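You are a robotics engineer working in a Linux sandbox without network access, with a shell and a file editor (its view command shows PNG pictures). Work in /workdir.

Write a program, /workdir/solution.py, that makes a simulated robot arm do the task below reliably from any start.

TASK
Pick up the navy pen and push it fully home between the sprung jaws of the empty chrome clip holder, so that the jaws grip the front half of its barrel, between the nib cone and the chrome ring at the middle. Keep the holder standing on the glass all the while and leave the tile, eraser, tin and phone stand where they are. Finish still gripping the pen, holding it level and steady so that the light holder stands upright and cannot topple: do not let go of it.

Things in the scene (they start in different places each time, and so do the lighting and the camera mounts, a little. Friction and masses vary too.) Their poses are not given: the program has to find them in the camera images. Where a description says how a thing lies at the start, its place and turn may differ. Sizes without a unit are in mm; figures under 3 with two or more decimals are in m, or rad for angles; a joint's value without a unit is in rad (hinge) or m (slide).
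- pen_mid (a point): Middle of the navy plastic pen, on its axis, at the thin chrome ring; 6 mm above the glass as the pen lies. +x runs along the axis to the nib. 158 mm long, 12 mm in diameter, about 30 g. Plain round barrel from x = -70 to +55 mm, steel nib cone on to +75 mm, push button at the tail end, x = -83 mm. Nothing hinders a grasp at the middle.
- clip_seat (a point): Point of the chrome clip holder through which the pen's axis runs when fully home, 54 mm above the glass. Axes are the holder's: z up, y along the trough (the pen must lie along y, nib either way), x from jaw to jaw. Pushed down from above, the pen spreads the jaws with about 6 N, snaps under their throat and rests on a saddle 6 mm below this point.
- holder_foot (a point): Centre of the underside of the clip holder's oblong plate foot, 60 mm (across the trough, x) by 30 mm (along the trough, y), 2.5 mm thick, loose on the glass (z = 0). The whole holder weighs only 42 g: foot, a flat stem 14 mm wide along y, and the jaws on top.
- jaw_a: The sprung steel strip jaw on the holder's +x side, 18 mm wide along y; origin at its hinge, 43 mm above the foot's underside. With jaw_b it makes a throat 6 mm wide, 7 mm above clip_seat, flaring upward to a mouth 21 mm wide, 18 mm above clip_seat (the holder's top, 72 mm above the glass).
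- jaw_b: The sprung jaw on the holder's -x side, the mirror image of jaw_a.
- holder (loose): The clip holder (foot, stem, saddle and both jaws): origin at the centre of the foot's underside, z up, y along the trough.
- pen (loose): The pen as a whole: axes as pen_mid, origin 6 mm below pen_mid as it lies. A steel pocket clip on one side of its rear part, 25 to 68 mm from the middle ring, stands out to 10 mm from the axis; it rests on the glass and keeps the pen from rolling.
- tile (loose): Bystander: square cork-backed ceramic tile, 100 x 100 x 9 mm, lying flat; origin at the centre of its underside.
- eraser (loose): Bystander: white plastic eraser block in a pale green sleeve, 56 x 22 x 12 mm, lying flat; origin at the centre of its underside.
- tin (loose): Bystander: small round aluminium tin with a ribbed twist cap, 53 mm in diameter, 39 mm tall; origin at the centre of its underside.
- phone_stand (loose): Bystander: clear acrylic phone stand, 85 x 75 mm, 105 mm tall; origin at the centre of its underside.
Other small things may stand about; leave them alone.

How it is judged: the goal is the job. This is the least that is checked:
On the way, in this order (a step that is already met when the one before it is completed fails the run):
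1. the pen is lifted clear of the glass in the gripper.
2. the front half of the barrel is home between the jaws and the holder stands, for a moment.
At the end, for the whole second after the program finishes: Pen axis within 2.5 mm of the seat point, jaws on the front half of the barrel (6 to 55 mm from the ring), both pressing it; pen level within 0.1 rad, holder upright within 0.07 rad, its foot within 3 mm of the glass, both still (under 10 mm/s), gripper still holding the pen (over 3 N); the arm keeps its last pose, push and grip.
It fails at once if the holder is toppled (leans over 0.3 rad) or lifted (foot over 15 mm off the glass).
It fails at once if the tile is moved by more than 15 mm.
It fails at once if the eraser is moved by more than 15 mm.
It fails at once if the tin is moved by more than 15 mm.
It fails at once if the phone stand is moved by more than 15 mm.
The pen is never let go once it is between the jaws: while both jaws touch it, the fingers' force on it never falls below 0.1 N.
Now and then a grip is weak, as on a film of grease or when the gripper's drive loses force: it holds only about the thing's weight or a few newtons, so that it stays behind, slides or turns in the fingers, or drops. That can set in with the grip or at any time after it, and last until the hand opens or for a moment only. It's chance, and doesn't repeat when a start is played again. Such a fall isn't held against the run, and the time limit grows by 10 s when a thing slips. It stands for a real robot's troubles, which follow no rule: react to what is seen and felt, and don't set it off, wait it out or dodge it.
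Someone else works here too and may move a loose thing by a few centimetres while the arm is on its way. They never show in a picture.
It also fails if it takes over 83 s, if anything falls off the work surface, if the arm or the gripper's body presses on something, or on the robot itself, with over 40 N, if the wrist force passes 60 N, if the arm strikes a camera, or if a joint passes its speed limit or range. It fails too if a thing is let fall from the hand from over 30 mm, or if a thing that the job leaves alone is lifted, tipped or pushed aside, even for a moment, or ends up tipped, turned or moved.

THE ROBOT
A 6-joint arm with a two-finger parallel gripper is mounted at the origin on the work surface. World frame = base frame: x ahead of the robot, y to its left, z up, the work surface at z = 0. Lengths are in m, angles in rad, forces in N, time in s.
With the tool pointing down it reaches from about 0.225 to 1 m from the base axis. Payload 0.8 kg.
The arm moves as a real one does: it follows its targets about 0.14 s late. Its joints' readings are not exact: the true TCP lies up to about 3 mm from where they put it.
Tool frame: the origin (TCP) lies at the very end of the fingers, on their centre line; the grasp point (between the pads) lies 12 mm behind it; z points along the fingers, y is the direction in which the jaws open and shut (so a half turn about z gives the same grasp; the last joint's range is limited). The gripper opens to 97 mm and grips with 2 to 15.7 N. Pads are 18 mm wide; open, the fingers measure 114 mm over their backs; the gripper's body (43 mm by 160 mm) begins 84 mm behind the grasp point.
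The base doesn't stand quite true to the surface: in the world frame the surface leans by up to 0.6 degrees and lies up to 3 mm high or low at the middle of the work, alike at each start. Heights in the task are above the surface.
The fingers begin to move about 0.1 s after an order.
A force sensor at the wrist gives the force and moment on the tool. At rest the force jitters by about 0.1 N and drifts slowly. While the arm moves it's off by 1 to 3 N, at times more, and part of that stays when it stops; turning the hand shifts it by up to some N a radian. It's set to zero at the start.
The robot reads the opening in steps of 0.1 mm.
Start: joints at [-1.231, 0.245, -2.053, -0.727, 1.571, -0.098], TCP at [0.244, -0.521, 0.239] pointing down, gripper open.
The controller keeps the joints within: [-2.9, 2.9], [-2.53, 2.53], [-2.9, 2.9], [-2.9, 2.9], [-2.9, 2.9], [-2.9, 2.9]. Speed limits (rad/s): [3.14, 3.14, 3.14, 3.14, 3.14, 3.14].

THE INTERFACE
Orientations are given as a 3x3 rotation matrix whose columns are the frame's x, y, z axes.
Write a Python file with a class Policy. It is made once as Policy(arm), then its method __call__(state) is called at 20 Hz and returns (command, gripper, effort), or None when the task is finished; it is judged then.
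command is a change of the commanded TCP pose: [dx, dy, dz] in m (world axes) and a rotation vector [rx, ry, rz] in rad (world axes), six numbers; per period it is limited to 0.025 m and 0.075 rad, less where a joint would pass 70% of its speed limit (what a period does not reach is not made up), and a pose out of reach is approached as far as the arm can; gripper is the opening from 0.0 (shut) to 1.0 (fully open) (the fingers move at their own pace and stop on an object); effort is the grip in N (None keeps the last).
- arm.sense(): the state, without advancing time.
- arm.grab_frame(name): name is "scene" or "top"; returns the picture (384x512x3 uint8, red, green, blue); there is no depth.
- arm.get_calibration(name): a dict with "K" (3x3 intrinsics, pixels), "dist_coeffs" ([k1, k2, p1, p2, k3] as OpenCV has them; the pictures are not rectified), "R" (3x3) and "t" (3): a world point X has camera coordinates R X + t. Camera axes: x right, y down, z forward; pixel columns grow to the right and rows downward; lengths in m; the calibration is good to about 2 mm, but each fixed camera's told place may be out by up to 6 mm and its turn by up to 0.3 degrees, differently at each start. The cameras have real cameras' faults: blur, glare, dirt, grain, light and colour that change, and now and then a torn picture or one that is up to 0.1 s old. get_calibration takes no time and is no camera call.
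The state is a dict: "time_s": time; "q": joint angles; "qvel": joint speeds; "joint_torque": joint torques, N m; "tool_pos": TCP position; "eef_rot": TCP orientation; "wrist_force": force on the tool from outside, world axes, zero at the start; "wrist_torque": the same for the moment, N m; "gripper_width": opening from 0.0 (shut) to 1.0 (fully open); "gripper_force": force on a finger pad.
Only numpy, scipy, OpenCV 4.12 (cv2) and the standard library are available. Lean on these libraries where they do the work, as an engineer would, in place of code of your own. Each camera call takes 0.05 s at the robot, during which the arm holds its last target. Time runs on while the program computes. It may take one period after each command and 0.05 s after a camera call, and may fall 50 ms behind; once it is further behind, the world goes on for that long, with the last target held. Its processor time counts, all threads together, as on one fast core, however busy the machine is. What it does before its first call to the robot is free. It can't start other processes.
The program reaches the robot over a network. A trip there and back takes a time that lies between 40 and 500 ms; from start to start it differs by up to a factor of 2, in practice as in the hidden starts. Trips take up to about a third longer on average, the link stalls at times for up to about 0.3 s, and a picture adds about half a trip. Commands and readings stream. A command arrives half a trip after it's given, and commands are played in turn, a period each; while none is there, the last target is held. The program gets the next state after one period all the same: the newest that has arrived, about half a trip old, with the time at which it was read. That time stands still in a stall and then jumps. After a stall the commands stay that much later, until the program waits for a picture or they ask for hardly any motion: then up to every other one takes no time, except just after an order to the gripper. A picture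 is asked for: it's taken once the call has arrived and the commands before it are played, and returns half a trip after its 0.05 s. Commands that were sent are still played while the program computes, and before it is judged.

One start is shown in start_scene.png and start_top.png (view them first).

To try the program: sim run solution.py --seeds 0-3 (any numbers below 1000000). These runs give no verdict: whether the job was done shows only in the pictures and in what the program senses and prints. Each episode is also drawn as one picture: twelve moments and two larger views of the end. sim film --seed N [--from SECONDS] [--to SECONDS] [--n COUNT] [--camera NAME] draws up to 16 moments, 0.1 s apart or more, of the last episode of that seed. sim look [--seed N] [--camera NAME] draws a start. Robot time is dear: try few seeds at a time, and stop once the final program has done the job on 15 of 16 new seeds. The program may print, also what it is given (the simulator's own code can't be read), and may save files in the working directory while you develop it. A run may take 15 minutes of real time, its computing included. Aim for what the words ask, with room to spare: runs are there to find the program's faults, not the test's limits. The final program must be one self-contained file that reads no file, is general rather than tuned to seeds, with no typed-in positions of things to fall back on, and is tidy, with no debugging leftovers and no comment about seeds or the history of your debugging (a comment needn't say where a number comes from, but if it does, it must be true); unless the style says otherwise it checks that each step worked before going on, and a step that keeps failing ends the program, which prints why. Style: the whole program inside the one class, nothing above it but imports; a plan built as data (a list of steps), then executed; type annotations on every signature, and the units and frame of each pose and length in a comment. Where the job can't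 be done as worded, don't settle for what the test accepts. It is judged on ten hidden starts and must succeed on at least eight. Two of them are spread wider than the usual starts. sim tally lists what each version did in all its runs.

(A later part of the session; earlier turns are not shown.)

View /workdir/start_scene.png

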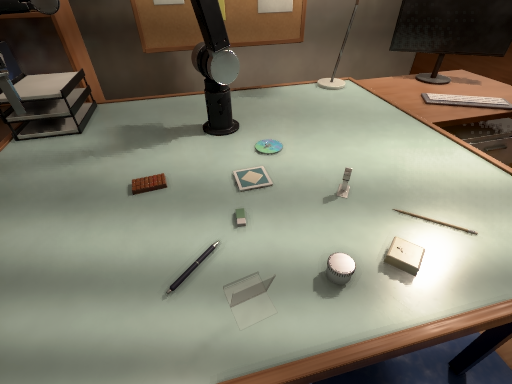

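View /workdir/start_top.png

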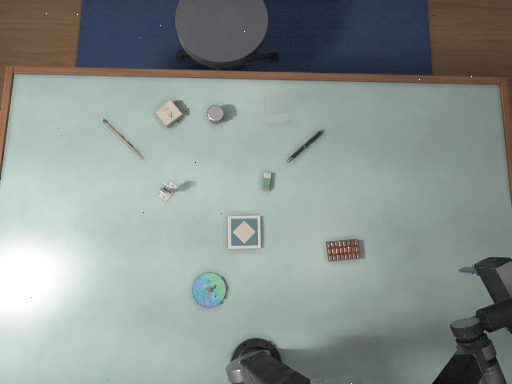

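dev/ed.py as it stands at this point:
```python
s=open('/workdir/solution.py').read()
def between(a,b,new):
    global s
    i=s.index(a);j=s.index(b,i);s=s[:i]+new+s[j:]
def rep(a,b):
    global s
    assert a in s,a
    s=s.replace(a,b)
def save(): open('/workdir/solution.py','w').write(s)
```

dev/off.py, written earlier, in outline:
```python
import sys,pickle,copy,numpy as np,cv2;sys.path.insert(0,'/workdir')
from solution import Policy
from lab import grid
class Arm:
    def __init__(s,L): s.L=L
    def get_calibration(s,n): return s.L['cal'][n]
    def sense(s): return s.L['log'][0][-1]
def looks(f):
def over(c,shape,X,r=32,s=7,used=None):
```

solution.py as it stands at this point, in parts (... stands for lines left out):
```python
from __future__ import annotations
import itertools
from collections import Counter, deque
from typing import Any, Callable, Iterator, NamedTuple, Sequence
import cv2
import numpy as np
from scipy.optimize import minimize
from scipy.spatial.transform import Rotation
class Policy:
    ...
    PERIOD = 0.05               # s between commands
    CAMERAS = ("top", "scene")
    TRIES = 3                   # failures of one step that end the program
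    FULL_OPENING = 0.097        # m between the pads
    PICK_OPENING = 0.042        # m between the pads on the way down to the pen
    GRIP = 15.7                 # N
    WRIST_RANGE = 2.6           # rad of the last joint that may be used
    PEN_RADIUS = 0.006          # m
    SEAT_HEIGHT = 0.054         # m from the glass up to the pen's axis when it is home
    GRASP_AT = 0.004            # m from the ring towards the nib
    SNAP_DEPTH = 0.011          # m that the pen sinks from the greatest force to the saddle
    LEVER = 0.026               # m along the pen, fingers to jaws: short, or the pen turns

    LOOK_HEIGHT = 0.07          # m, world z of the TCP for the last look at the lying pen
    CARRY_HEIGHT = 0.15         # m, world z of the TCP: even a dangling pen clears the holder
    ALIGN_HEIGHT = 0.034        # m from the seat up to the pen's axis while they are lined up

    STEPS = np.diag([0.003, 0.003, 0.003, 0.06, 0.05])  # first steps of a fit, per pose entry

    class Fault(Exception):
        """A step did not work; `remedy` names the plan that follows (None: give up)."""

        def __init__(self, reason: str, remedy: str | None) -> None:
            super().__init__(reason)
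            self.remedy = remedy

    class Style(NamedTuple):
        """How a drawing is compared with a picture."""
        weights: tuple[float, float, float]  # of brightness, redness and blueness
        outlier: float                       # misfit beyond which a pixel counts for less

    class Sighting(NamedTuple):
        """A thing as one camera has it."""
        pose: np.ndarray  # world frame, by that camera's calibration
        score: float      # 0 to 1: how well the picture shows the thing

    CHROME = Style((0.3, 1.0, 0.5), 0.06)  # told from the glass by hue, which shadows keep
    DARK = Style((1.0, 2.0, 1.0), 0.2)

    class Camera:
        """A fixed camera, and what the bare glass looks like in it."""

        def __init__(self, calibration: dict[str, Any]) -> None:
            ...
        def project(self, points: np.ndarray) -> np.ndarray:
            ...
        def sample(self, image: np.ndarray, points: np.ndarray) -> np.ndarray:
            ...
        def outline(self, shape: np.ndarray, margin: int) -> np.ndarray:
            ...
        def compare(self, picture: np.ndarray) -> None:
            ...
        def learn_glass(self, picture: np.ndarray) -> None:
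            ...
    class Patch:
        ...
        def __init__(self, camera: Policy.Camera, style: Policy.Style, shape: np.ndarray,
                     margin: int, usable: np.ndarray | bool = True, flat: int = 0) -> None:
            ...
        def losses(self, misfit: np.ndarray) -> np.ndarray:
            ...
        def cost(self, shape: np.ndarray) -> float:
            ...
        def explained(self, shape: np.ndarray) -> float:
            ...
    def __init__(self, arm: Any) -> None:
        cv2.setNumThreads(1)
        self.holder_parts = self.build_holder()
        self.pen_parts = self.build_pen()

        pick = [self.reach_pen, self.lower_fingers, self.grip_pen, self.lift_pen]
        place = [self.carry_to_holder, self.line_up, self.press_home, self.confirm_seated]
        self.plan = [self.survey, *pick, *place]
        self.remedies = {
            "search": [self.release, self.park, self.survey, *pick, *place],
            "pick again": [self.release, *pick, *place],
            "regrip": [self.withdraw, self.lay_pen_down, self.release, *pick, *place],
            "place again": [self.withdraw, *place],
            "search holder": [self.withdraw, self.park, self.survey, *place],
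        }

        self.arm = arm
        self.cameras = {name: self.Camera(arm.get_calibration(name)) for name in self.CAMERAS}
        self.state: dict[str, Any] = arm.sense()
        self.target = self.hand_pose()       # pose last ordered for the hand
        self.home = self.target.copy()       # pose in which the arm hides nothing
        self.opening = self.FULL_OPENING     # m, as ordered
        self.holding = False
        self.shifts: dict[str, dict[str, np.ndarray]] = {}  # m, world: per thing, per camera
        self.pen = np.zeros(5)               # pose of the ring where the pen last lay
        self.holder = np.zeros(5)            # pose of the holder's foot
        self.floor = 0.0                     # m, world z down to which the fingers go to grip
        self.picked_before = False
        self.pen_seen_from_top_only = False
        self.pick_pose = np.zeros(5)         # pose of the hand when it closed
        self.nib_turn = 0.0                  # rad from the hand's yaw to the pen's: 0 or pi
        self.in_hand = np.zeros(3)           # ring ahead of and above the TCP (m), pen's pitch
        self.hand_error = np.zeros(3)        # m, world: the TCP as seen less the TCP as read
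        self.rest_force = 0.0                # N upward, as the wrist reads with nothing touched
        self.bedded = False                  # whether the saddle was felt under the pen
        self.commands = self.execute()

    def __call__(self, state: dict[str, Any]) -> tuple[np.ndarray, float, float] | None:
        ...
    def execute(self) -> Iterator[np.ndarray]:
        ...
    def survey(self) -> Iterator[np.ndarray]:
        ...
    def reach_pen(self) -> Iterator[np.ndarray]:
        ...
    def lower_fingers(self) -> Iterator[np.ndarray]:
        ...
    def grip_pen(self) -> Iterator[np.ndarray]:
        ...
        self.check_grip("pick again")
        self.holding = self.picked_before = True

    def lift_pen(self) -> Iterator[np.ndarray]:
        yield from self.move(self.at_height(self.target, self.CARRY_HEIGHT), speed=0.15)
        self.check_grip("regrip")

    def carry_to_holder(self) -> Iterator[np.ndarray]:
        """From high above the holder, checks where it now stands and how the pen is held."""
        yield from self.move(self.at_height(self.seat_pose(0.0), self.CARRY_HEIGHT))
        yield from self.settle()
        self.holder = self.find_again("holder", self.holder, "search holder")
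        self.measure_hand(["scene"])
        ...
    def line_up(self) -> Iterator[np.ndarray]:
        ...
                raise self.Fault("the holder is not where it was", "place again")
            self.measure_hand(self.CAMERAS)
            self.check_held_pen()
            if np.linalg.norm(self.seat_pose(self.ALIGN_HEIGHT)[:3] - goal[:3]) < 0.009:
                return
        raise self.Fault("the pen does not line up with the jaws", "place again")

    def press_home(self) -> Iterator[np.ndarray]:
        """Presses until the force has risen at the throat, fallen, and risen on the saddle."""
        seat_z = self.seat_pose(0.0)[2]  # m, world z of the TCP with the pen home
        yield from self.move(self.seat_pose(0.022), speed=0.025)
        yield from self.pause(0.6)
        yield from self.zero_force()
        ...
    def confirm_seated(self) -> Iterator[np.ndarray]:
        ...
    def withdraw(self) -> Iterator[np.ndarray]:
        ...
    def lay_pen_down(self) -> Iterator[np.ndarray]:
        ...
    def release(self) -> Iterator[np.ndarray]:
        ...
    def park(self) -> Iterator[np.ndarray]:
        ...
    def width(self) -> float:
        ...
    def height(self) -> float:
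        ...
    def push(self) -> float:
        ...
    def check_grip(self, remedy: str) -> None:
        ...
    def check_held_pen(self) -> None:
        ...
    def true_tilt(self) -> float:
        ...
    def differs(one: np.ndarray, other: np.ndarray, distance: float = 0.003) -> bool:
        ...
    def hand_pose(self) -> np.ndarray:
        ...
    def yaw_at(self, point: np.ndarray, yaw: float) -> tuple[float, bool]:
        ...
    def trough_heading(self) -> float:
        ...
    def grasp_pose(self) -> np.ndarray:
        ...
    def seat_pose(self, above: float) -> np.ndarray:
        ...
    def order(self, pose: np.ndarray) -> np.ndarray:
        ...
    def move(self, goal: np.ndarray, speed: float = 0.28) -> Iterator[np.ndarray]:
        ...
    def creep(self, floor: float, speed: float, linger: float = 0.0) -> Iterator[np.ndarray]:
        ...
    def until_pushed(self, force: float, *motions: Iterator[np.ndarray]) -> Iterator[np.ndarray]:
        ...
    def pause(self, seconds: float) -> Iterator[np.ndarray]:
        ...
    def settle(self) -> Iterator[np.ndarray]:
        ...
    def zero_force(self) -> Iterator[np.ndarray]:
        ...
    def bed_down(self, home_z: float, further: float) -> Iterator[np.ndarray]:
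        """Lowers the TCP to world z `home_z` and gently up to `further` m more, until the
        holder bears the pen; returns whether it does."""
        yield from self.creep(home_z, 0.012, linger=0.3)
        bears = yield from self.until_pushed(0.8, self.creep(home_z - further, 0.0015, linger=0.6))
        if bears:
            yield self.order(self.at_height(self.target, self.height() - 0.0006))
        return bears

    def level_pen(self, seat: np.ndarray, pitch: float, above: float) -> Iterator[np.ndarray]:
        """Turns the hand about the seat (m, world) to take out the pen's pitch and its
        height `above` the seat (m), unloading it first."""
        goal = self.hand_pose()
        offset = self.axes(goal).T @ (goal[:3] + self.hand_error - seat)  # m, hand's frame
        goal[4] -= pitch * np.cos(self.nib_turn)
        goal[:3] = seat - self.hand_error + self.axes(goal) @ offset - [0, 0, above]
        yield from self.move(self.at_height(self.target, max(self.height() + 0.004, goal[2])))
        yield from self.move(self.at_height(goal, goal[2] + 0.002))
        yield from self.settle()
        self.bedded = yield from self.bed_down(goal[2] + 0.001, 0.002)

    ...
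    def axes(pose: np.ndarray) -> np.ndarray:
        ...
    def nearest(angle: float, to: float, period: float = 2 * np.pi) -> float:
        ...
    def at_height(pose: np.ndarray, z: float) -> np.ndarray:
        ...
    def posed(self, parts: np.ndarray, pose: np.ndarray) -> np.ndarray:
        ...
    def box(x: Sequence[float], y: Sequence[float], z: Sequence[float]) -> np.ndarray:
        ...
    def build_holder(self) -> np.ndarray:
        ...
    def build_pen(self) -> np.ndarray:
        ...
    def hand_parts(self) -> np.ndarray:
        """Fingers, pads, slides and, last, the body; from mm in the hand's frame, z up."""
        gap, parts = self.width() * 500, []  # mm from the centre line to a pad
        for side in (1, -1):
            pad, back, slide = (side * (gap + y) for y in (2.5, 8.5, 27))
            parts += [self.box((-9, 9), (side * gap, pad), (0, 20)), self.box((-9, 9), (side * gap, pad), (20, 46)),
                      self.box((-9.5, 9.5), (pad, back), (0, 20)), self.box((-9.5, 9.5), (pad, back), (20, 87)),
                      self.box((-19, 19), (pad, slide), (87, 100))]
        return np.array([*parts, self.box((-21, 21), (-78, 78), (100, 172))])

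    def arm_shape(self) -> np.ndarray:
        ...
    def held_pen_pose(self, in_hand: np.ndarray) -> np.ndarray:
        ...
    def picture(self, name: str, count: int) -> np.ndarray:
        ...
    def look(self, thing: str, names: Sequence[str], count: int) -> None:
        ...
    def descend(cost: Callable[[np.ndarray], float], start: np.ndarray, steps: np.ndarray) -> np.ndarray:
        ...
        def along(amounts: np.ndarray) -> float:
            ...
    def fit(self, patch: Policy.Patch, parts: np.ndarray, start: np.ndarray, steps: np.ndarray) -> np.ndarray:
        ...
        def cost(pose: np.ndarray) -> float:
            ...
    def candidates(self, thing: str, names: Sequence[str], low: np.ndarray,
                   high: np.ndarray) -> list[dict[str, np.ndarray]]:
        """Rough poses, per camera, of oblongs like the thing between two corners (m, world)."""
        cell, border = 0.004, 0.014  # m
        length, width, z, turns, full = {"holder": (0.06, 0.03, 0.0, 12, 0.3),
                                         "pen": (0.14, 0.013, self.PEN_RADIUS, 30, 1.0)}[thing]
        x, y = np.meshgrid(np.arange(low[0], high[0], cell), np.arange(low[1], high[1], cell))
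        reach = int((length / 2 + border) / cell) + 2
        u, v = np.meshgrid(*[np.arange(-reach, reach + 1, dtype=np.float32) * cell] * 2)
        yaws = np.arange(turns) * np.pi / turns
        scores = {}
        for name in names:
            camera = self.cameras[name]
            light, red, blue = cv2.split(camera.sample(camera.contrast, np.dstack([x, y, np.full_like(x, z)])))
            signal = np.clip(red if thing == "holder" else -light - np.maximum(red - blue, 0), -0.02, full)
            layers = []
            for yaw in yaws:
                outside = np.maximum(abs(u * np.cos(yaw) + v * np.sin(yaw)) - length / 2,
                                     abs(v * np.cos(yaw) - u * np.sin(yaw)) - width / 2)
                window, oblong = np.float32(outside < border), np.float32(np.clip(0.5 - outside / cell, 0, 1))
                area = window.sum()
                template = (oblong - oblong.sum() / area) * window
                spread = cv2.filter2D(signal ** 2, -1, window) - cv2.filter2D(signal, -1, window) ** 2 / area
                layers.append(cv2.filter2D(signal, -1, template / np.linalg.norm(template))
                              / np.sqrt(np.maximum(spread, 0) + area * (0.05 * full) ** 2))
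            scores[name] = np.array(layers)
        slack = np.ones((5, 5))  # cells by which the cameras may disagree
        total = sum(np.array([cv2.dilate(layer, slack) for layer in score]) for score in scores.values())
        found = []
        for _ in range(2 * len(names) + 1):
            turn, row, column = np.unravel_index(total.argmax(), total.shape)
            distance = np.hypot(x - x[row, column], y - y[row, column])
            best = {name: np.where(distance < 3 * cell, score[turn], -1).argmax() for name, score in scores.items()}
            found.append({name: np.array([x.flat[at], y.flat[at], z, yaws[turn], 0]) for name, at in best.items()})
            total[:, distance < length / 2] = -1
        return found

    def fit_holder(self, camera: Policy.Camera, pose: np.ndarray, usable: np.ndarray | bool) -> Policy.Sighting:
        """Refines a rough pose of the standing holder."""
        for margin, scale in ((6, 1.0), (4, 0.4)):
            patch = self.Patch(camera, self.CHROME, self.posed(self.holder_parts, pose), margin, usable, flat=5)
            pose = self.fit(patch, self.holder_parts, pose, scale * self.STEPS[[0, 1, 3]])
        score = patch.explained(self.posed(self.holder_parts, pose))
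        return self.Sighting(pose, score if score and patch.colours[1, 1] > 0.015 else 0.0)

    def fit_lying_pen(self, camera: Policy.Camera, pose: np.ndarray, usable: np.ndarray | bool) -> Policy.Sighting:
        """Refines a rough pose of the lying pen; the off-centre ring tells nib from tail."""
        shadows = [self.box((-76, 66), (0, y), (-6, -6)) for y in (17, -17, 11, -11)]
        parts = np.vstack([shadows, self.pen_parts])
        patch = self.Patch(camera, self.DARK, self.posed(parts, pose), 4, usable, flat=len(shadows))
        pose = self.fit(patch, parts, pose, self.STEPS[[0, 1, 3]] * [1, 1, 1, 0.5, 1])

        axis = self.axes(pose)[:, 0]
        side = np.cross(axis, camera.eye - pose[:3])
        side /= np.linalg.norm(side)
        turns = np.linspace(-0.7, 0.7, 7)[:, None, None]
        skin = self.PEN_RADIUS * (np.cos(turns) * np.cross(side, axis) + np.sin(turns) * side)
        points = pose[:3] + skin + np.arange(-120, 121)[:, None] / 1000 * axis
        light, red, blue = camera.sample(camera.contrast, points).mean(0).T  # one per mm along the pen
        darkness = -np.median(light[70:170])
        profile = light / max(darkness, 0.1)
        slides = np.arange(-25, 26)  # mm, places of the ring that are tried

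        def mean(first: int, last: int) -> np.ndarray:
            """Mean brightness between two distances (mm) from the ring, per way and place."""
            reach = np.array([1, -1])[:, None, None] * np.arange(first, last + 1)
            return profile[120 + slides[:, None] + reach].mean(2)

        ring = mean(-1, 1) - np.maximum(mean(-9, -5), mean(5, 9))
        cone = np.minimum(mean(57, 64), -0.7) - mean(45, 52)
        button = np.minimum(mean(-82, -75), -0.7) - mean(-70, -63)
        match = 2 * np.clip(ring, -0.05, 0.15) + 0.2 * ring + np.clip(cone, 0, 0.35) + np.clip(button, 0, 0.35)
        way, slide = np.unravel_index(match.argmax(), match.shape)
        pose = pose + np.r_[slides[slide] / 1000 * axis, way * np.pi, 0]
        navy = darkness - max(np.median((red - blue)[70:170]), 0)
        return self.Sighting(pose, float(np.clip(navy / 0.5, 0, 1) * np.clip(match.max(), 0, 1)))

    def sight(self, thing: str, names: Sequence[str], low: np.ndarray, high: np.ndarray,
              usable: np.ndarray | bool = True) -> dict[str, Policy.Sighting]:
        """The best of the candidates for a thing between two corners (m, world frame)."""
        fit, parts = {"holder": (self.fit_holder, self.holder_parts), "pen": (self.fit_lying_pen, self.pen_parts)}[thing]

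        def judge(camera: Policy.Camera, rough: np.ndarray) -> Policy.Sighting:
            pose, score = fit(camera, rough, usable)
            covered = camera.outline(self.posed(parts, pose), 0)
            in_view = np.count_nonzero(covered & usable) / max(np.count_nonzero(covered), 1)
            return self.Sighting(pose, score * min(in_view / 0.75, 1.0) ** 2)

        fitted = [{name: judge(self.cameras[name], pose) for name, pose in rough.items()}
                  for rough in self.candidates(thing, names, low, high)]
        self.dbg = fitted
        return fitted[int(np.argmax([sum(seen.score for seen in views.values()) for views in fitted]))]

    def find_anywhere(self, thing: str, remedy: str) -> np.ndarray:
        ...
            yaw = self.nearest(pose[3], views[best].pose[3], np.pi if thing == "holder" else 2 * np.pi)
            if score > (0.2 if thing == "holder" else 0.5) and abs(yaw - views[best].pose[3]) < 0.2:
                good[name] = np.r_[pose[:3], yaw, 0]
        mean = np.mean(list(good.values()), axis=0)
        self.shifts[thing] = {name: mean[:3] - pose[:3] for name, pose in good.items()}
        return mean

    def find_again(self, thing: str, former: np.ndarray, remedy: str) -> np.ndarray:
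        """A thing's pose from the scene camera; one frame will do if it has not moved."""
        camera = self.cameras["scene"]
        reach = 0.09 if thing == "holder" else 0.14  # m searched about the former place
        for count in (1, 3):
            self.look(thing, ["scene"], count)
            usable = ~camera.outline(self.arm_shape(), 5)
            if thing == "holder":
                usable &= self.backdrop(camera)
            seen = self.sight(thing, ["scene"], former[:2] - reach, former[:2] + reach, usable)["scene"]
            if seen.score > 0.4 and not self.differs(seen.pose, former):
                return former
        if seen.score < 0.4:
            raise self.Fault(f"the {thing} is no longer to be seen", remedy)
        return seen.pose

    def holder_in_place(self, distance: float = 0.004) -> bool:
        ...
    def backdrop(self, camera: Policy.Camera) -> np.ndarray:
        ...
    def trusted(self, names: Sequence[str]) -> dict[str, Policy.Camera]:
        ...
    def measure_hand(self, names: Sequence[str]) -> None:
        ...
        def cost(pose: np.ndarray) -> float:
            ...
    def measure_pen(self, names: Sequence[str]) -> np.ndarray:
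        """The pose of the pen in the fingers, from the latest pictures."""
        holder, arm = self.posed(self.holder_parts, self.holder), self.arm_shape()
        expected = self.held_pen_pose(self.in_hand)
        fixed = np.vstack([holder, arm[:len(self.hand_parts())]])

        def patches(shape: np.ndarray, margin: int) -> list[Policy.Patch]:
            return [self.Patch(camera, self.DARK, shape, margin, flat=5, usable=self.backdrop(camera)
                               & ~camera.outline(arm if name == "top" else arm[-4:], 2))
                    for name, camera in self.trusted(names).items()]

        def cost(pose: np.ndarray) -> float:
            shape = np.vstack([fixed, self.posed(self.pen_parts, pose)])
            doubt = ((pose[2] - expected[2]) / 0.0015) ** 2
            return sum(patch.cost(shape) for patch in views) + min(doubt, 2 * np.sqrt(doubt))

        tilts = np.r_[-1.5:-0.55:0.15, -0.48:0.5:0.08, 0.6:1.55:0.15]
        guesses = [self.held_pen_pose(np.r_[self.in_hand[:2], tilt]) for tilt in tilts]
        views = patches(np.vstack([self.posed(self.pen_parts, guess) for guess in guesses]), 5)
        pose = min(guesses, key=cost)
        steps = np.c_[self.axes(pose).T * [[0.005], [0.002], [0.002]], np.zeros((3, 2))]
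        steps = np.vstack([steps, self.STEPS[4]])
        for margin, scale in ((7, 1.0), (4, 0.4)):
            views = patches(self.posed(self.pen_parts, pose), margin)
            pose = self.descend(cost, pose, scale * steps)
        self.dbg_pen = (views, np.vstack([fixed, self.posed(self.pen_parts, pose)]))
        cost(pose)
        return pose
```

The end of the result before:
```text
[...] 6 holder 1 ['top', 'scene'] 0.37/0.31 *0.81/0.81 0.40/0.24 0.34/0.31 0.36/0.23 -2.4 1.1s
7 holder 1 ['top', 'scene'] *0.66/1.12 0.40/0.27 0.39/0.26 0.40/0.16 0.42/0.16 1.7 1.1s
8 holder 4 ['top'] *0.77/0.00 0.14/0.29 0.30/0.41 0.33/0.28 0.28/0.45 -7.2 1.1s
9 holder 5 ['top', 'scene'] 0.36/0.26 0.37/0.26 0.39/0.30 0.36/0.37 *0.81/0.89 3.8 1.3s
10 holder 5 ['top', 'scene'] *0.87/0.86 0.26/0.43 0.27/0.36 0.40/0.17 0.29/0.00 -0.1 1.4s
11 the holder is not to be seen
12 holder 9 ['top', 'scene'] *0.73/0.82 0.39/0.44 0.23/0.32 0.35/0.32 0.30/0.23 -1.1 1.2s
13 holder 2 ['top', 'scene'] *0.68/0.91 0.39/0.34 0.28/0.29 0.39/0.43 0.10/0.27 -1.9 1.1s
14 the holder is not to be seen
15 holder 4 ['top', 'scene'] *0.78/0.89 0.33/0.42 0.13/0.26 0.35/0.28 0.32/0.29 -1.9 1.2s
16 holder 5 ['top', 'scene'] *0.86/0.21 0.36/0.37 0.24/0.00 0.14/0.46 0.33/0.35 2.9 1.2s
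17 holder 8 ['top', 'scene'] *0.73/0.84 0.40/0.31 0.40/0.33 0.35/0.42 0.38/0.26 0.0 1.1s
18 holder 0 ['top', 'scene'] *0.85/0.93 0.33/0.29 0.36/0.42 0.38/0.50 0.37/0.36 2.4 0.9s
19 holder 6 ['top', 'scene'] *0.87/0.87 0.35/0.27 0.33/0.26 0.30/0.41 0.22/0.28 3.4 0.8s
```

```bash
cd /workdir/dev; python3 - <<'E'
from ed import *
rep('''        score: float      # 0 to 1: how well the picture shows the thing
''','''        score: float      # 0 to about 1: how like the thing it is
        weight: float     # 0 to 1: how clearly the picture shows it
''')
rep("high: np.ndarray) -> list[dict[str, np.ndarray]]:","high: np.ndarray) -> Iterator[dict[str, np.ndarray]]:")
rep('''Rough poses, per camera, of oblongs like the thing between two corners (m, world).''','''Rough poses per camera, best first, of likely oblongs between two corners (m, world).''')
rep('''        found = []
        for _ in range(2 * len(names) + 1):''','''        for _ in range(4 ** len(names)):''')
rep("found.append({name: np.array([x.flat[at], y.flat[at], z, yaws[turn], 0]) for name, at in best.items()})","yield {name: np.array([x.flat[at], y.flat[at], z, yaws[turn], 0]) for name, at in best.items()}")
rep("        return found\n","")
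rep('''        score = patch.explained(self.posed(self.holder_parts, pose))
        return self.Sighting(pose, score if score and patch.colours[1, 1] > 0.015 else 0.0)
''','''        score = patch.explained(self.posed(self.holder_parts, pose))
        redness = patch.colours[1, 1]  # of the foot's top
        return self.Sighting(pose, score if redness > 0.01 else 0.0, min(redness / 0.1, 1.0) ** 2)
''')
rep("np.clip(match.max(), 0, 1)))","np.clip(match.max(), 0, 1)), 1.0)")
rep("pose, score = fit(camera, rough, usable)","pose, score, weight = fit(camera, rough, usable)")
rep("1.0) ** 2)\n\n        fitted","1.0) ** 2, weight)\n\n        fitted")
between("        fitted = [{name: judge","    def find_again(",'''        fitted = []
        for rough in self.candidates(thing, names, low, high):
            fitted.append({name: judge(self.cameras[name], pose) for name, pose in rough.items()})
            if min(seen.score for seen in fitted[-1].values()) > 0.65:
                break
        self.dbg = fitted
        return fitted[int(np.argmax([sum(seen.score for seen in views.values()) for views in fitted]))]

    def find_anywhere(self, thing: str, remedy: str) -> np.ndarray:
        """A thing's pose as the mean of the cameras' views; notes how each camera differs."""
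        views = self.sight(thing, self.CAMERAS, np.array([0.15, -0.6]), np.array([0.95, 0.6]))
        best = views[max((seen.score, name) for name, seen in views.items())[1]]
        if best.score < 0.55:
            raise self.Fault(f"the {thing} is not to be seen", remedy)
        period, least = (np.pi, 0.15) if thing == "holder" else (2 * np.pi, 0.5)
        yaws = {name: self.nearest(seen.pose[3], best.pose[3], period) for name, seen in views.items()}
        good = [name for name in views if views[name].score > least and abs(yaws[name] - best.pose[3]) < 0.2]
        place = np.mean([views[name].pose[:3] for name in good], axis=0)
        self.shifts[thing] = {name: place - views[name].pose[:3] for name in good}
        yaw = np.average([yaws[name] for name in good], weights=[views[name].weight for name in good])
        return np.r_[place, yaw, 0.0]

''')
save()
E
export OPENBLAS_NUM_THREADS=1; python3 t5.py > /tmp/a & python3 t5.py top >/tmp/b & python3 t5.py scene >/tmp/c; wait; cat /tmp/a /tmp/b /tmp/c | awk '$3>20 || /not to/' | cut -c1-250; awk '{print $NF}' /tmp/a | sort | tail -2;  awk '{print $NF}' /tmp/b | sort | tail -2
cat > inj.py <<'E'

_Logged=Policy
class Policy(_Logged):
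    MODE='@MODE@'
    n=0;used=False
    def lift_pen(s):
        yield from super().lift_pen()
        if s.MODE=='holder' and not s.used: s.used=True;s.holder=s.holder+[.022,-.02,0,.15,0]
    def __call__(s,st):
        m=s.MODE;weak=False
        if m in('grease','late','blip') and s.used==1:
            st=dict(st,gripper_force=15.7 if st['gripper_force']>.5 else 0)
        r=super().__call__(st)
        if r is None: return r
        c,g,e=r
        if m=='drop' and s.tag=='carry_to_holder' and s.n<24:
            s.n+=1
            if s.n>16: g=.25
        if m=='grease':
            if s.tag=='line_up' and not s.used: s.used=1
            if s.used==1 and s.tag=='release': s.used=2
            if s.used==1: e=2
        if m in('late','blip'):
            if s.tag=='press_home' and not s.used and s.n>30 and s.push()>(2.6 if m=='late' else .7): s.used=1;s.n=0
            s.n+=s.tag=='press_home'
            if s.used==1 and (s.tag=='release' or m=='blip' and s.n>10): s.used=2
            if s.used==1: e=3.5 if m=='late' else 2
        return c,g,e
E
cat > runi.sh <<'E'
cd /workdir; (cat solution.py dev/wrap.py; sed "s/@MODE@/$1/" dev/inj.py) > dev/inj_$1.py; echo "== $1"; sim run dev/inj_$1.py --seeds $2 | tee -a logs/inj.txt
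E
sh runi.sh drop 5; sh runi.sh grease 4;  sh runi.sh holder 8; sh runi.sh late 6; sh runi.sh blip 7
```

```text
8 the holder is not to be seen
11 the holder is not to be seen
3 the pen is not to be seen
2.1s
2.2s
seen
seen
== drop
seed 5: ran (61.84 s, 2.69 s of it while the program computed)
  peaks (forces smoothed over 0.04 s; joint_speed as a share of its limit): {'wrist_N': 5.17, 'joint_speed': 0.34}
  printed:
    log 17272902
     again pen [0. 0.] 0.0 ['0.97']
    18.0 s, carry_to_holder: the pen is gone from the fingers; next: search
     again pen [0. 0.] 0.0 ['0.87']
     again holder [0. 0.] 0.0 ['0.99']
     hand [ 0.6 -3.2  3.3] -> [ 0.4 -3.8  2.5] across,above [-1.2 -1.7] in [-2.4  5.   9.8] pickz 0.8
     holder [-0.4  0.4] -1.7 deg, 0.88
     hand [ 0.  -3.3  3.3] -> [-0.1 -3.9  2.9] across,above [-1.2 -0.9] in [-1.6  5.  16.1] pickz 0.8
     seated [-26.6  -0.8   2.4] pitch 0.043 True
     holder [-0.8  1.4] 1.6 deg, 0.87
    done: the pen is home and held
    surve@0.0 reach@4.3 lower@7.7 grip_@13.6 lift_@15.0 carry@16.1 relea@18.0 park@18.8 surve@22.2 reach@27.0 lower@30.7 grip_@36.7 lift_@38.2 carry@39.3 line_@44.5 press@50.0 confi@55.9
     peak 3.7 N at 13.4; end 3.8 N at 2.1; Fxy [-0.9  0.1] grip 15.697224140167236 holder [559.5 177.8] 74
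seed 5 drawn, picture: /workdir/pics/film_41_5.png
1 run
== grease
seed 4: ran (72.18 s, 2.37 s of it while the program computed)
  peaks (forces smoothed over 0.04 s; joint_speed as a share of its limit): {'wrist_N': 4.1, 'joint_speed': 0.34}
  printed:
    log 17341622
     again pen [0. 0.] 0.0 ['0.87']
     again holder [0. 0.] 0.0 ['0.79']
     hand [-12.8  -4.3   0.4] -> [-12.7  -3.6  -1.1] across,above [ 1.4 -2.9] in [-10.7   5.  -56.8] pickz 0.8
     holder [ 0.2 -0.2] 0.0 deg, 0.76
     hand [-7.4 -2.   3.8] -> [-7.3 -1.7  2.3] across,above [ 0.6 -2.9] in [ -7.1   5.  -11.8] pickz 0.8
    29.9 s, line_up: the grip is only 2.0 N; next: regrip
     again pen [-1.2 -6.1] 0.5 ['0.87']
     again holder [0. 0.] 0.0 ['0.79']
     hand [-12.5  -4.2   0.3] -> [-12.4  -3.7  -1.2] across,above [ 1.2 -3.1] in [ -9.8   5.  -57. ] pickz 0.8
     holder [ 0.2 -0.2] 0.0 deg, 0.77
     hand [-7.4 -2.   3.8] -> [-7.3 -1.5  2.7] across,above [ 1.1 -2.3] in [ -3.4   5.  -42.6] pickz 0.8
     seated [-36.1   1.    2. ] pitch -0.045 True
     holder [-0.6  0.8] 0.6 deg, 0.73
    done: the pen is home and held
    surve@0.0 reach@4.2 lower@10.8 grip_@16.7 lift_@18.1 carry@19.1 line_@24.4 withd@30.3 lay_p@30.5 relea@37.3 reach@38.1 lower@41.8 grip_@47.6 lift_@48.9 carry@50.0 line_@55.2 press@60.4 confi@66.5
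     peak 3.7 N at 14.7; end 2.9 N at 3.2; Fxy [-0.4  0.3] grip 15.517174211272504 holder [ 648.9 -212.6] 75
seed 4 drawn, picture: /workdir/pics/film_42_4.png
1 run
== holder
seed 8: ran (58.82 s, 4.75 s of it while the program computed)
  peaks (forces smoothed over 0.04 s; joint_speed as a share of its limit): {'wrist_N': 4.38, 'joint_speed': 0.57}; upsets: ['pen was moved 16 mm at 6.8 s']
  printed:
    log 17440007
     again pen [ 7.9 14. ] 0.5 ['1.00']
    18.6 s, grip_pen: the grip is only 1.0 N; next: pick again
     again pen [0. 0.] 0.0 ['0.91']
    33.5 s, carry_to_holder: the holder is no longer to be seen; next: search holder
     again holder [0. 0.] 0.0 ['0.61', '0.62', '0.39', '0.16']
     hand [-1.2 -3.6  0.1] -> [-2.6 -2.7 -2.5] across,above [ 3.1 -5.3] in [ 4.5  5.  -5.6] pickz 0.8
     holder [-0.4 -0.3] -2.3 deg, 0.70
     hand [ 1.6 -2.3  1.6] -> [ 2.  -2.5  0.9] across,above [-0.9 -1.4] in [9.5 5.  2.4] pickz 0.8
     seated [-21.2  -0.7   0.7] pitch 0.010 True
     holder [ 0.9 -0.2] -3.3 deg, 0.64
    done: the pen is home and held
    surve@0.0 reach@4.4 lower@10.1 grip_@15.8 relea@18.6 reach@19.4 lower@21.1 grip_@26.7 lift_@28.1 carry@29.1 withd@33.7 park@34.0 surve@36.4 carry@40.6 line_@43.9 press@48.2 confi@54.1
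     peak 3.4 N at 12.0; end 3.2 N at 0.5; Fxy [-0.2 -0.8] grip 15.699784755706787 holder [ 490.1 -263.8] 147
seed 8 drawn, picture: /workdir/pics/film_43_8.png
1 run
== late
seed 6: ran (72.04 s, 2.48 s of it while the program computed)
  peaks (forces smoothed over 0.04 s; joint_speed as a share of its limit): {'wrist_N': 4.58, 'joint_speed': 0.55}
  printed:
    log 17530025
     again pen [0. 0.] 0.0 ['0.83']
     again holder [0. 0.] 0.0 ['0.75']
     hand [-5.  -4.3  0.2] -> [-4.5 -4.5 -0.4] across,above [-1.2 -1.2] in [-4.8  5.   9.2] pickz 0.8
     holder [-0.8 -0.6] 0.6 deg, 0.73
     hand [-4.  -3.9  0.3] -> [-2.9 -4.4  0.6] across,above [-2.5  0.5] in [-5.   5.  -6.8] pickz 0.8
     seated [-26.2  -1.   12.8] pitch 0.464 True
     holder [ -0.4 -10.9] -2.0 deg, 0.67
    33.2 s, confirm_seated: the pen did not go into the jaws; next: regrip
     again pen [0. 0.] 0.0 ['0.83']
     again holder [ 5.1 11.6] -2.7 ['0.77']
     hand [-5.  -4.1  0.2] -> [-4.4 -4.4 -0.4] across,above [-1.2 -1.3] in [-5.2  5.  15.3] pickz 0.8
     holder [-0.2 -0.1] 0.4 deg, 0.75
     hand [-5.  -4.1  0.2] -> [-4.  -4.6  0. ] across,above [-2.4 -0.3] in [-4.   5.   2.2] pickz 0.8
     seated [-31.2  -1.    0. ] pitch 0.025 True
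     holder [-0.5  0.4] -0.0 deg, 0.70
    done: the pen is home and held
    surve@0.0 reach@3.4 lower@7.9 grip_@13.7 lift_@14.9 carry@16.0 line_@20.4 press@24.9 confi@29.9 withd@33.4 lay_p@34.5 relea@40.3 reach@41.1 lower@42.8 grip_@48.5 lift_@49.9 carry@50.9 line_@56.7 press@61.4 confi@67.0
     peak 3.6 N at 11.1; end 2.9 N at 0.2; Fxy [0.  0.8] grip 15.680862665176392 holder [ 593.1 -186.2] 153
seed 6 drawn, picture: /workdir/pics/film_44_6.png
1 run
== blip
seed 7: ran (69.75 s, 2.18 s of it while the program computed)
  peaks (forces smoothed over 0.04 s; joint_speed as a share of its limit): {'wrist_N': 5.23, 'joint_speed': 0.49}
  printed:
    log 17630501
     again pen [0. 0.] 0.0 ['0.89']
     again holder [0. 0.] 0.0 ['0.86']
     hand [-8.1  1.  -0. ] -> [-8.1  0.8 -0.8] across,above [-0.4 -1.5] in [-0.2  5.  -3.2] pickz 0.8
     holder [-0.3 -0.1] 0.7 deg, 0.85
     hand [-1.4 -1.8  3. ] -> [-1.4 -2.3  2.4] across,above [-1.  -1.1] in [-0.5  5.  -9.7] pickz 0.8
     seated [-24.6  -0.9  11.5] pitch 0.304 True
     holder [-0.4 -1.1] 0.6 deg, 0.78
    32.6 s, confirm_seated: the pen did not go into the jaws; next: regrip
     again pen [0. 0.] 0.0 ['0.89']
     again holder [ 3.3 -0.9] -1.3 ['0.85']
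     hand [-6.7  0.6 -0. ] -> [-6.8  0.6 -0.8] across,above [ 0.  -1.5] in [  0.9   5.  -12.3] pickz 0.8
     holder [-0.1 -0.1] 0.6 deg, 0.83
     hand [-1.6 -2.   3. ] -> [-1.6 -2.3  2.5] across,above [-0.6 -1.2] in [ -1.5   5.  -14.5] pickz 0.8
     seated [-29.6  -1.3  -0.1] pitch 0.002 True
     holder [-0.2 -0.4] -0.9 deg, 0.80
    done: the pen is home and held
    surve@0.0 reach@4.1 lower@7.9 grip_@13.8 lift_@15.2 carry@16.2 line_@19.1 press@24.0 confi@28.7 withd@32.6 lay_p@33.7 relea@38.1 reach@38.9 lower@40.6 grip_@46.5 lift_@47.8 carry@48.9 line_@53.4 press@58.4 confi@64.5
     peak 3.1 N at 13.0; end 4.0 N at 0.9; Fxy [ 0.4 -0.5] grip 15.699010491371155 holder [436.3 184.1] 90
seed 7 drawn, picture: /workdir/pics/film_45_7.png
1 run
```

```bash
cd /workdir/dev; cat > ov.py <<'E'
from off import *
a=[]
for f in sys.argv[1:]:
    k=0
    for tag,P,L in looks('/workdir/logs/r%s.pk'%f):
        if tag in('line_up','carry_to_holder') and k<2:
            k+=1
            P.measure_hand(P.CAMERAS if tag=='line_up' else ['scene']);print(f,P.dbg_hand*1e3,P.hand_error*1e3,P.in_hand*1e3,np.array(P.dbg_across)*1e3,{n:v*1e3 for n,v in P.shifts['holder'].items()});v,sh=P.dbg_pen
            a+=[over(p.camera,sh[12:],P.state['tool_pos']+[0,0,.02],49,6,used=p) for p in v]
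cv2.imwrite('/workdir/pics/p.png',grid(a,3))
E
python3 ov.py 17341622 17440007
```

View /workdir/pics/p.png

```text
17341622 [-12.8  -4.3   0.4] [-12.7  -3.6  -1.1] [-10.7   5.  -56.8] [ 1.4 -2.9] {'top': array([ 1.9, -0.1,  0. ]), 'scene': array([-1.9,  0.1,  0. ])}
17341622 [-7.4 -2.   3.8] [-7.3 -1.7  2.3] [ -7.1   5.  -11.8] [ 0.6 -2.9] {'top': array([ 1.9, -0.1,  0. ]), 'scene': array([-1.9,  0.1,  0. ])}
17440007 [-1.2 -4.2 -0. ] [-2.8 -3.5 -2.7] [ 4.4  5.  -1.7] [ 3.6 -5.3] {'top': array([4.7, 1.8, 0. ]), 'scene': array([-4.7, -1.8,  0. ])}
17440007 [-1.3 -4.5  0.1] [-3.  -3.7 -2.7] [ 4.6  5.  -3.2] [ 3.7 -5.6] {'top': array([4.7, 1.8, 0. ]), 'scene': array([-4.7, -1.8,  0. ])}
```

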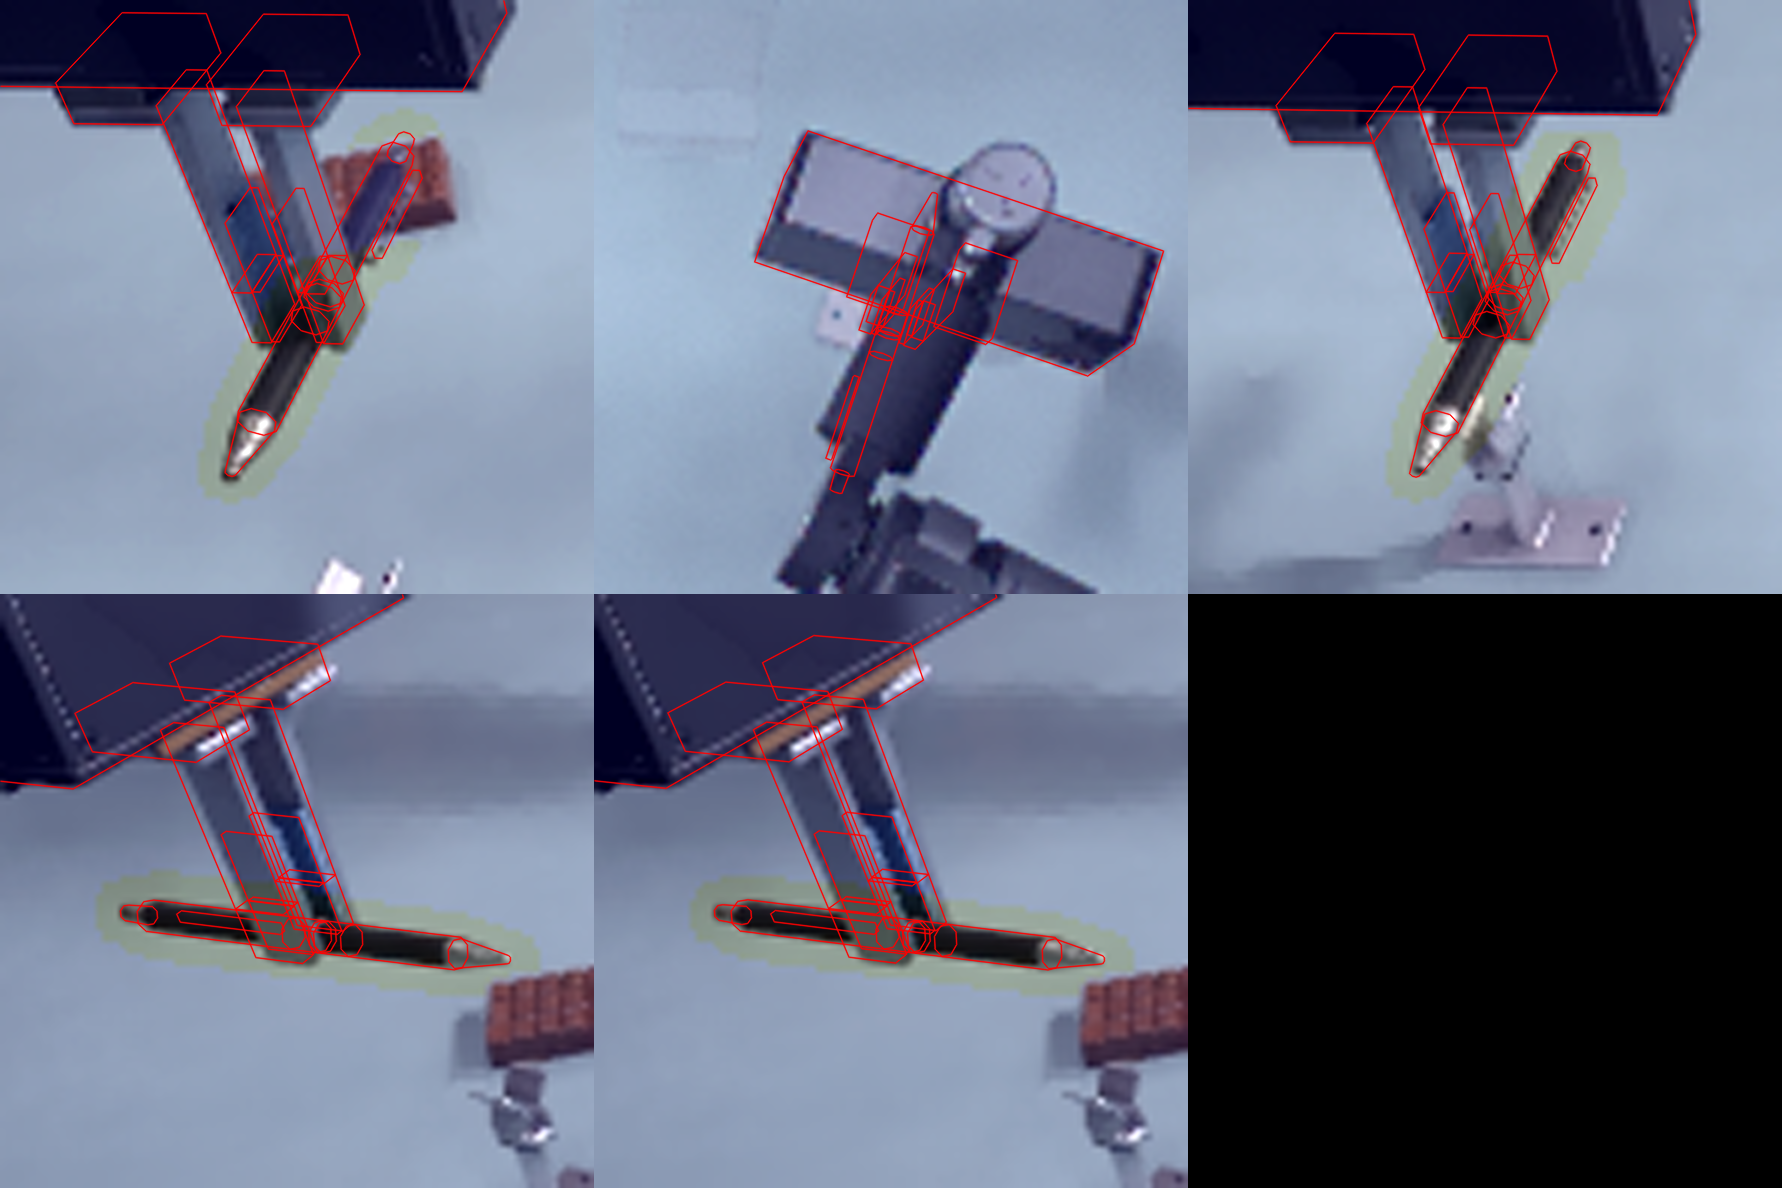

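```bash
cd /workdir/dev; python3 - <<'E'
from ed import *
rep('''            doubt = ((pose[2] - expected[2]) / 0.0015) ** 2
            return sum(patch.cost(shape) for patch in views) + min(doubt, 2 * np.sqrt(doubt))
''','''            off = (pose - expected)[2:] / [0.0015, self.SY, self.SP]  # height, yaw and pitch
            return sum(patch.cost(shape) for patch in views) + 2 * np.log1p(off ** 2).sum()
''')
rep("steps = np.vstack([steps, self.STEPS[4]])","steps = np.vstack([steps, 0.3 * self.STEPS[3], self.STEPS[4]])")
rep("    class Fault","    SY=.015;SP=.03;DZ=0\n    class Fault")
rep("(20, 87)),","(20, 87+self.DZ)),");rep("(87, 100))]","(87+self.DZ, 100+self.DZ))]");rep("(100, 172))])","(100+self.DZ, 172+self.DZ))])")
between('''        yield from self.creep(home_z, 0.012''','''    def level_pen''','''        lowest = self.push()
        for command in self.creep(home_z, 0.012, linger=0.3):
            yield command
            lowest = min(lowest, self.push())
        bears = yield from self.until_pushed(0.8, self.creep(home_z - further, 0.0015, linger=0.6))
        if bears:
            yield self.order(self.at_height(self.target, self.height() - 0.0006))
        return bears and lowest < 0.3

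''')
rep("holder bears the pen; returns whether it does.","holder bears the pen; returns whether the force fell away and then came back.")
save()
E
cat > ev.py <<'E'
from off import *
import glob
from multiprocessing import Pool
def one(a):
    f,kw=a;out=None;seat=None
    for k,v in kw.items(): setattr(Policy,k,v)
    hi=0
    for tag,P,L in looks(f):
        if not hasattr(P,'pick_pose') or 'pick_pose' not in L['pics'][0][3] or L['log'][-1][0]!='confirm_seated': return
        if tag=='carry_to_holder': P.measure_hand(['scene']);hi=P.in_hand[2];he=P.hand_error.copy()
        if tag=='line_up':
            P.measure_hand(P.CAMERAS);g=P.seat_pose(0);out=[g,P.in_hand.copy(),P.dbg_across,P.dbg_hand,P.hand_error.copy()];seat=None
        if tag=='confirm_seated' and seat is None:
            P.in_hand=out[1];P.hand_error=out[4];P.holder_in_place();lat=P.axes(g)[:,1]
            pen=P.measure_pen(P.CAMERAS);tp=P.state['tool_pos']
            seat=[(tp-g[:3])@lat*1e3-(P.dbg_h.pose-P.holder)[:3]@lat*1e3,(tp[2]-g[2])*1e3+.6,out[2][0]*1e3*np.cos(P.nib_turn),out[2][1]*1e3,out[3][2]*1e3,hi*1e3,out[1][2]*1e3,pen[4]*1e3,(pen[:3]-P.holder[:3]-[0,0,.054])@P.axes(pen)[:,2]*1e3]
            r=tp[:2]/np.linalg.norm(tp[:2]);seat.append(lat[:2]@r*10)
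    return seat
if __name__=='__main__':
  fs=sorted(glob.glob('/workdir/logs/r*.pk'))
  for i,kw in enumerate(eval(sys.argv[1])):
    with Pool(4) as p: R=p.map(one,[(f,kw) for f in fs])
    if i==0:
        print('laterr zerr across above handz | pitch hi lo seated | above radial')
        for f,r in zip(fs,R):
            if r: print(f[-11:],np.array(r))
    R=np.array([r for r in R if r]);print(kw,'\n mean',R.mean(0),'\n sd  ',R.std(0),'\n max ',abs(R).max(0),'fit',np.linalg.lstsq(R[:,[2,9]],R[:,0],rcond=None)[0]*10)
E
OPENBLAS_NUM_THREADS=1 python3 ev.py "[dict(),dict(SY=1e-4),dict(DZ=2),dict(DZ=2,SP=.015),dict(DZ=3.5,SP=.015,SY=.03)]"
```

```text
laterr zerr across above handz | pitch hi lo seated | above radial
16694913.pk [  0.6   2.4  -0.3  -0.3   1.4 -13.4  -6.1  -0.    1.8   6.7]
16694952.pk [ 1.3  0.1 -1.1 -0.8  0.9  9.6 24.9 39.9  0.4  9.1]
16694998.pk [  0.4  -0.2  -0.6  -1.1   1.1   3.7   1.3   6.4  -1.  -10. ]
16754915.pk [ -0.2   1.1  -1.8  -0.3   0.7   7.7   3.6  11.4   0.7 -10. ]
16755007.pk [  0.1   1.3  -0.8  -0.6   2.6 -14.9 -15.8  20.9   1.2   3.9]
16755047.pk [-0.7  2.4  1.2 -1.7  2.6  3.8 18.2 39.5  2.5 -0.6]
16782134.pk [-0.5  0.1 -1.2 -3.6  1.7 -0.6 10.6 24.8 -1.8 10. ]
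16786303.pk [ 0.5  1.1 -1.4 -2.   1.5  3.  -0.8  8.  -0.1  0.8]
16799514.pk [-0.7  2.   1.  -2.9  3.4 -9.6 -6.6 -4.6  0.3 -2.2]
16810662.pk [ 1.7  1.2  0.9 -1.1  1.4  7.1 -3.  14.9  0.2  7.4]
17272902.pk [-0.4  2.3  1.1 -1.2  3.3  2.4 15.1 22.4  1.  -5.8]
17341622.pk [  0.1   3.4   0.8  -2.6   3.8 -89.  -23.7 -28.4   2.3  -0.6]
17440007.pk [ 0.5  0.9 -0.1 -2.1  1.6  2.  22.7 21.4  0.2 10. ]
17530025.pk [ 0.1  0.6 -2.4 -0.1  0.2 15.8  2.5 18.3  0.5 -9.9]
17630501.pk [-0.5  1.8 -1.3 -0.3  3.  -4.7 -7.6 12.   1.4  4.1]
{} 
 mean [ 0.2  1.4 -0.4 -1.4  2.  -5.1  2.4 13.8  0.6  0.9] 
 sd   [ 0.7  1.   1.1  1.   1.1 23.9 13.4 16.5  1.1  7. ] 
 max  [ 1.7  3.4  2.4  3.6  3.8 89.  24.9 39.9  2.5 10. ] fit [-1.   0.4]
{'SY': 0.0001} 
 mean [ 0.2  1.4 -0.4 -1.3  2.  -3.9  3.2 14.   0.7  0.9] 
 sd   [ 0.7  1.   1.1  1.2  1.1 25.7 14.6 25.7  1.   7. ] 
 max  [ 1.6  3.4  2.6  4.   3.8 89.6 34.8 69.   2.5 10. ] fit [-1.3  0.6]
{'DZ': 2} 
 mean [ 0.3  0.3 -0.3 -0.7  0.5  2.7  4.5 14.1 -0.1  0.9] 
 sd   [ 0.9  0.9  0.6  0.7  0.8 18.9 14.9 18.5  1.   7. ] 
 max  [ 2.2  2.1  1.2  2.3  2.3 45.3 28.7 46.1  2.9 10. ] fit [-1.5  0.7]
{'DZ': 2, 'SP': 0.015} 
 mean [ 0.3  0.3 -0.3 -0.5  0.5  0.   3.4  9.4 -0.2  0.9] 
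 sd   [ 0.9  0.9  0.5  0.6  0.8 12.5 13.3 13.6  1.   7. ] 
 max  [ 2.3  2.1  1.1  2.2  2.3 35.2 25.3 30.5  2.3 10. ] fit [-3.1  0.8]
{'DZ': 3.5, 'SP': 0.015, 'SY': 0.03} 
 mean [ 0.1 -0.4 -0.2  0.  -0.5  5.1  5.4 12.4 -0.6  0.9] 
 sd   [ 1.1  0.8  0.7  0.6  0.6 10.9  9.9 13.9  0.8  7. ] 
 max  [ 2.3  1.7  1.4  1.8  1.7 25.7 25.3 40.2  1.9 10. ] fit [3.8 1.3]
```

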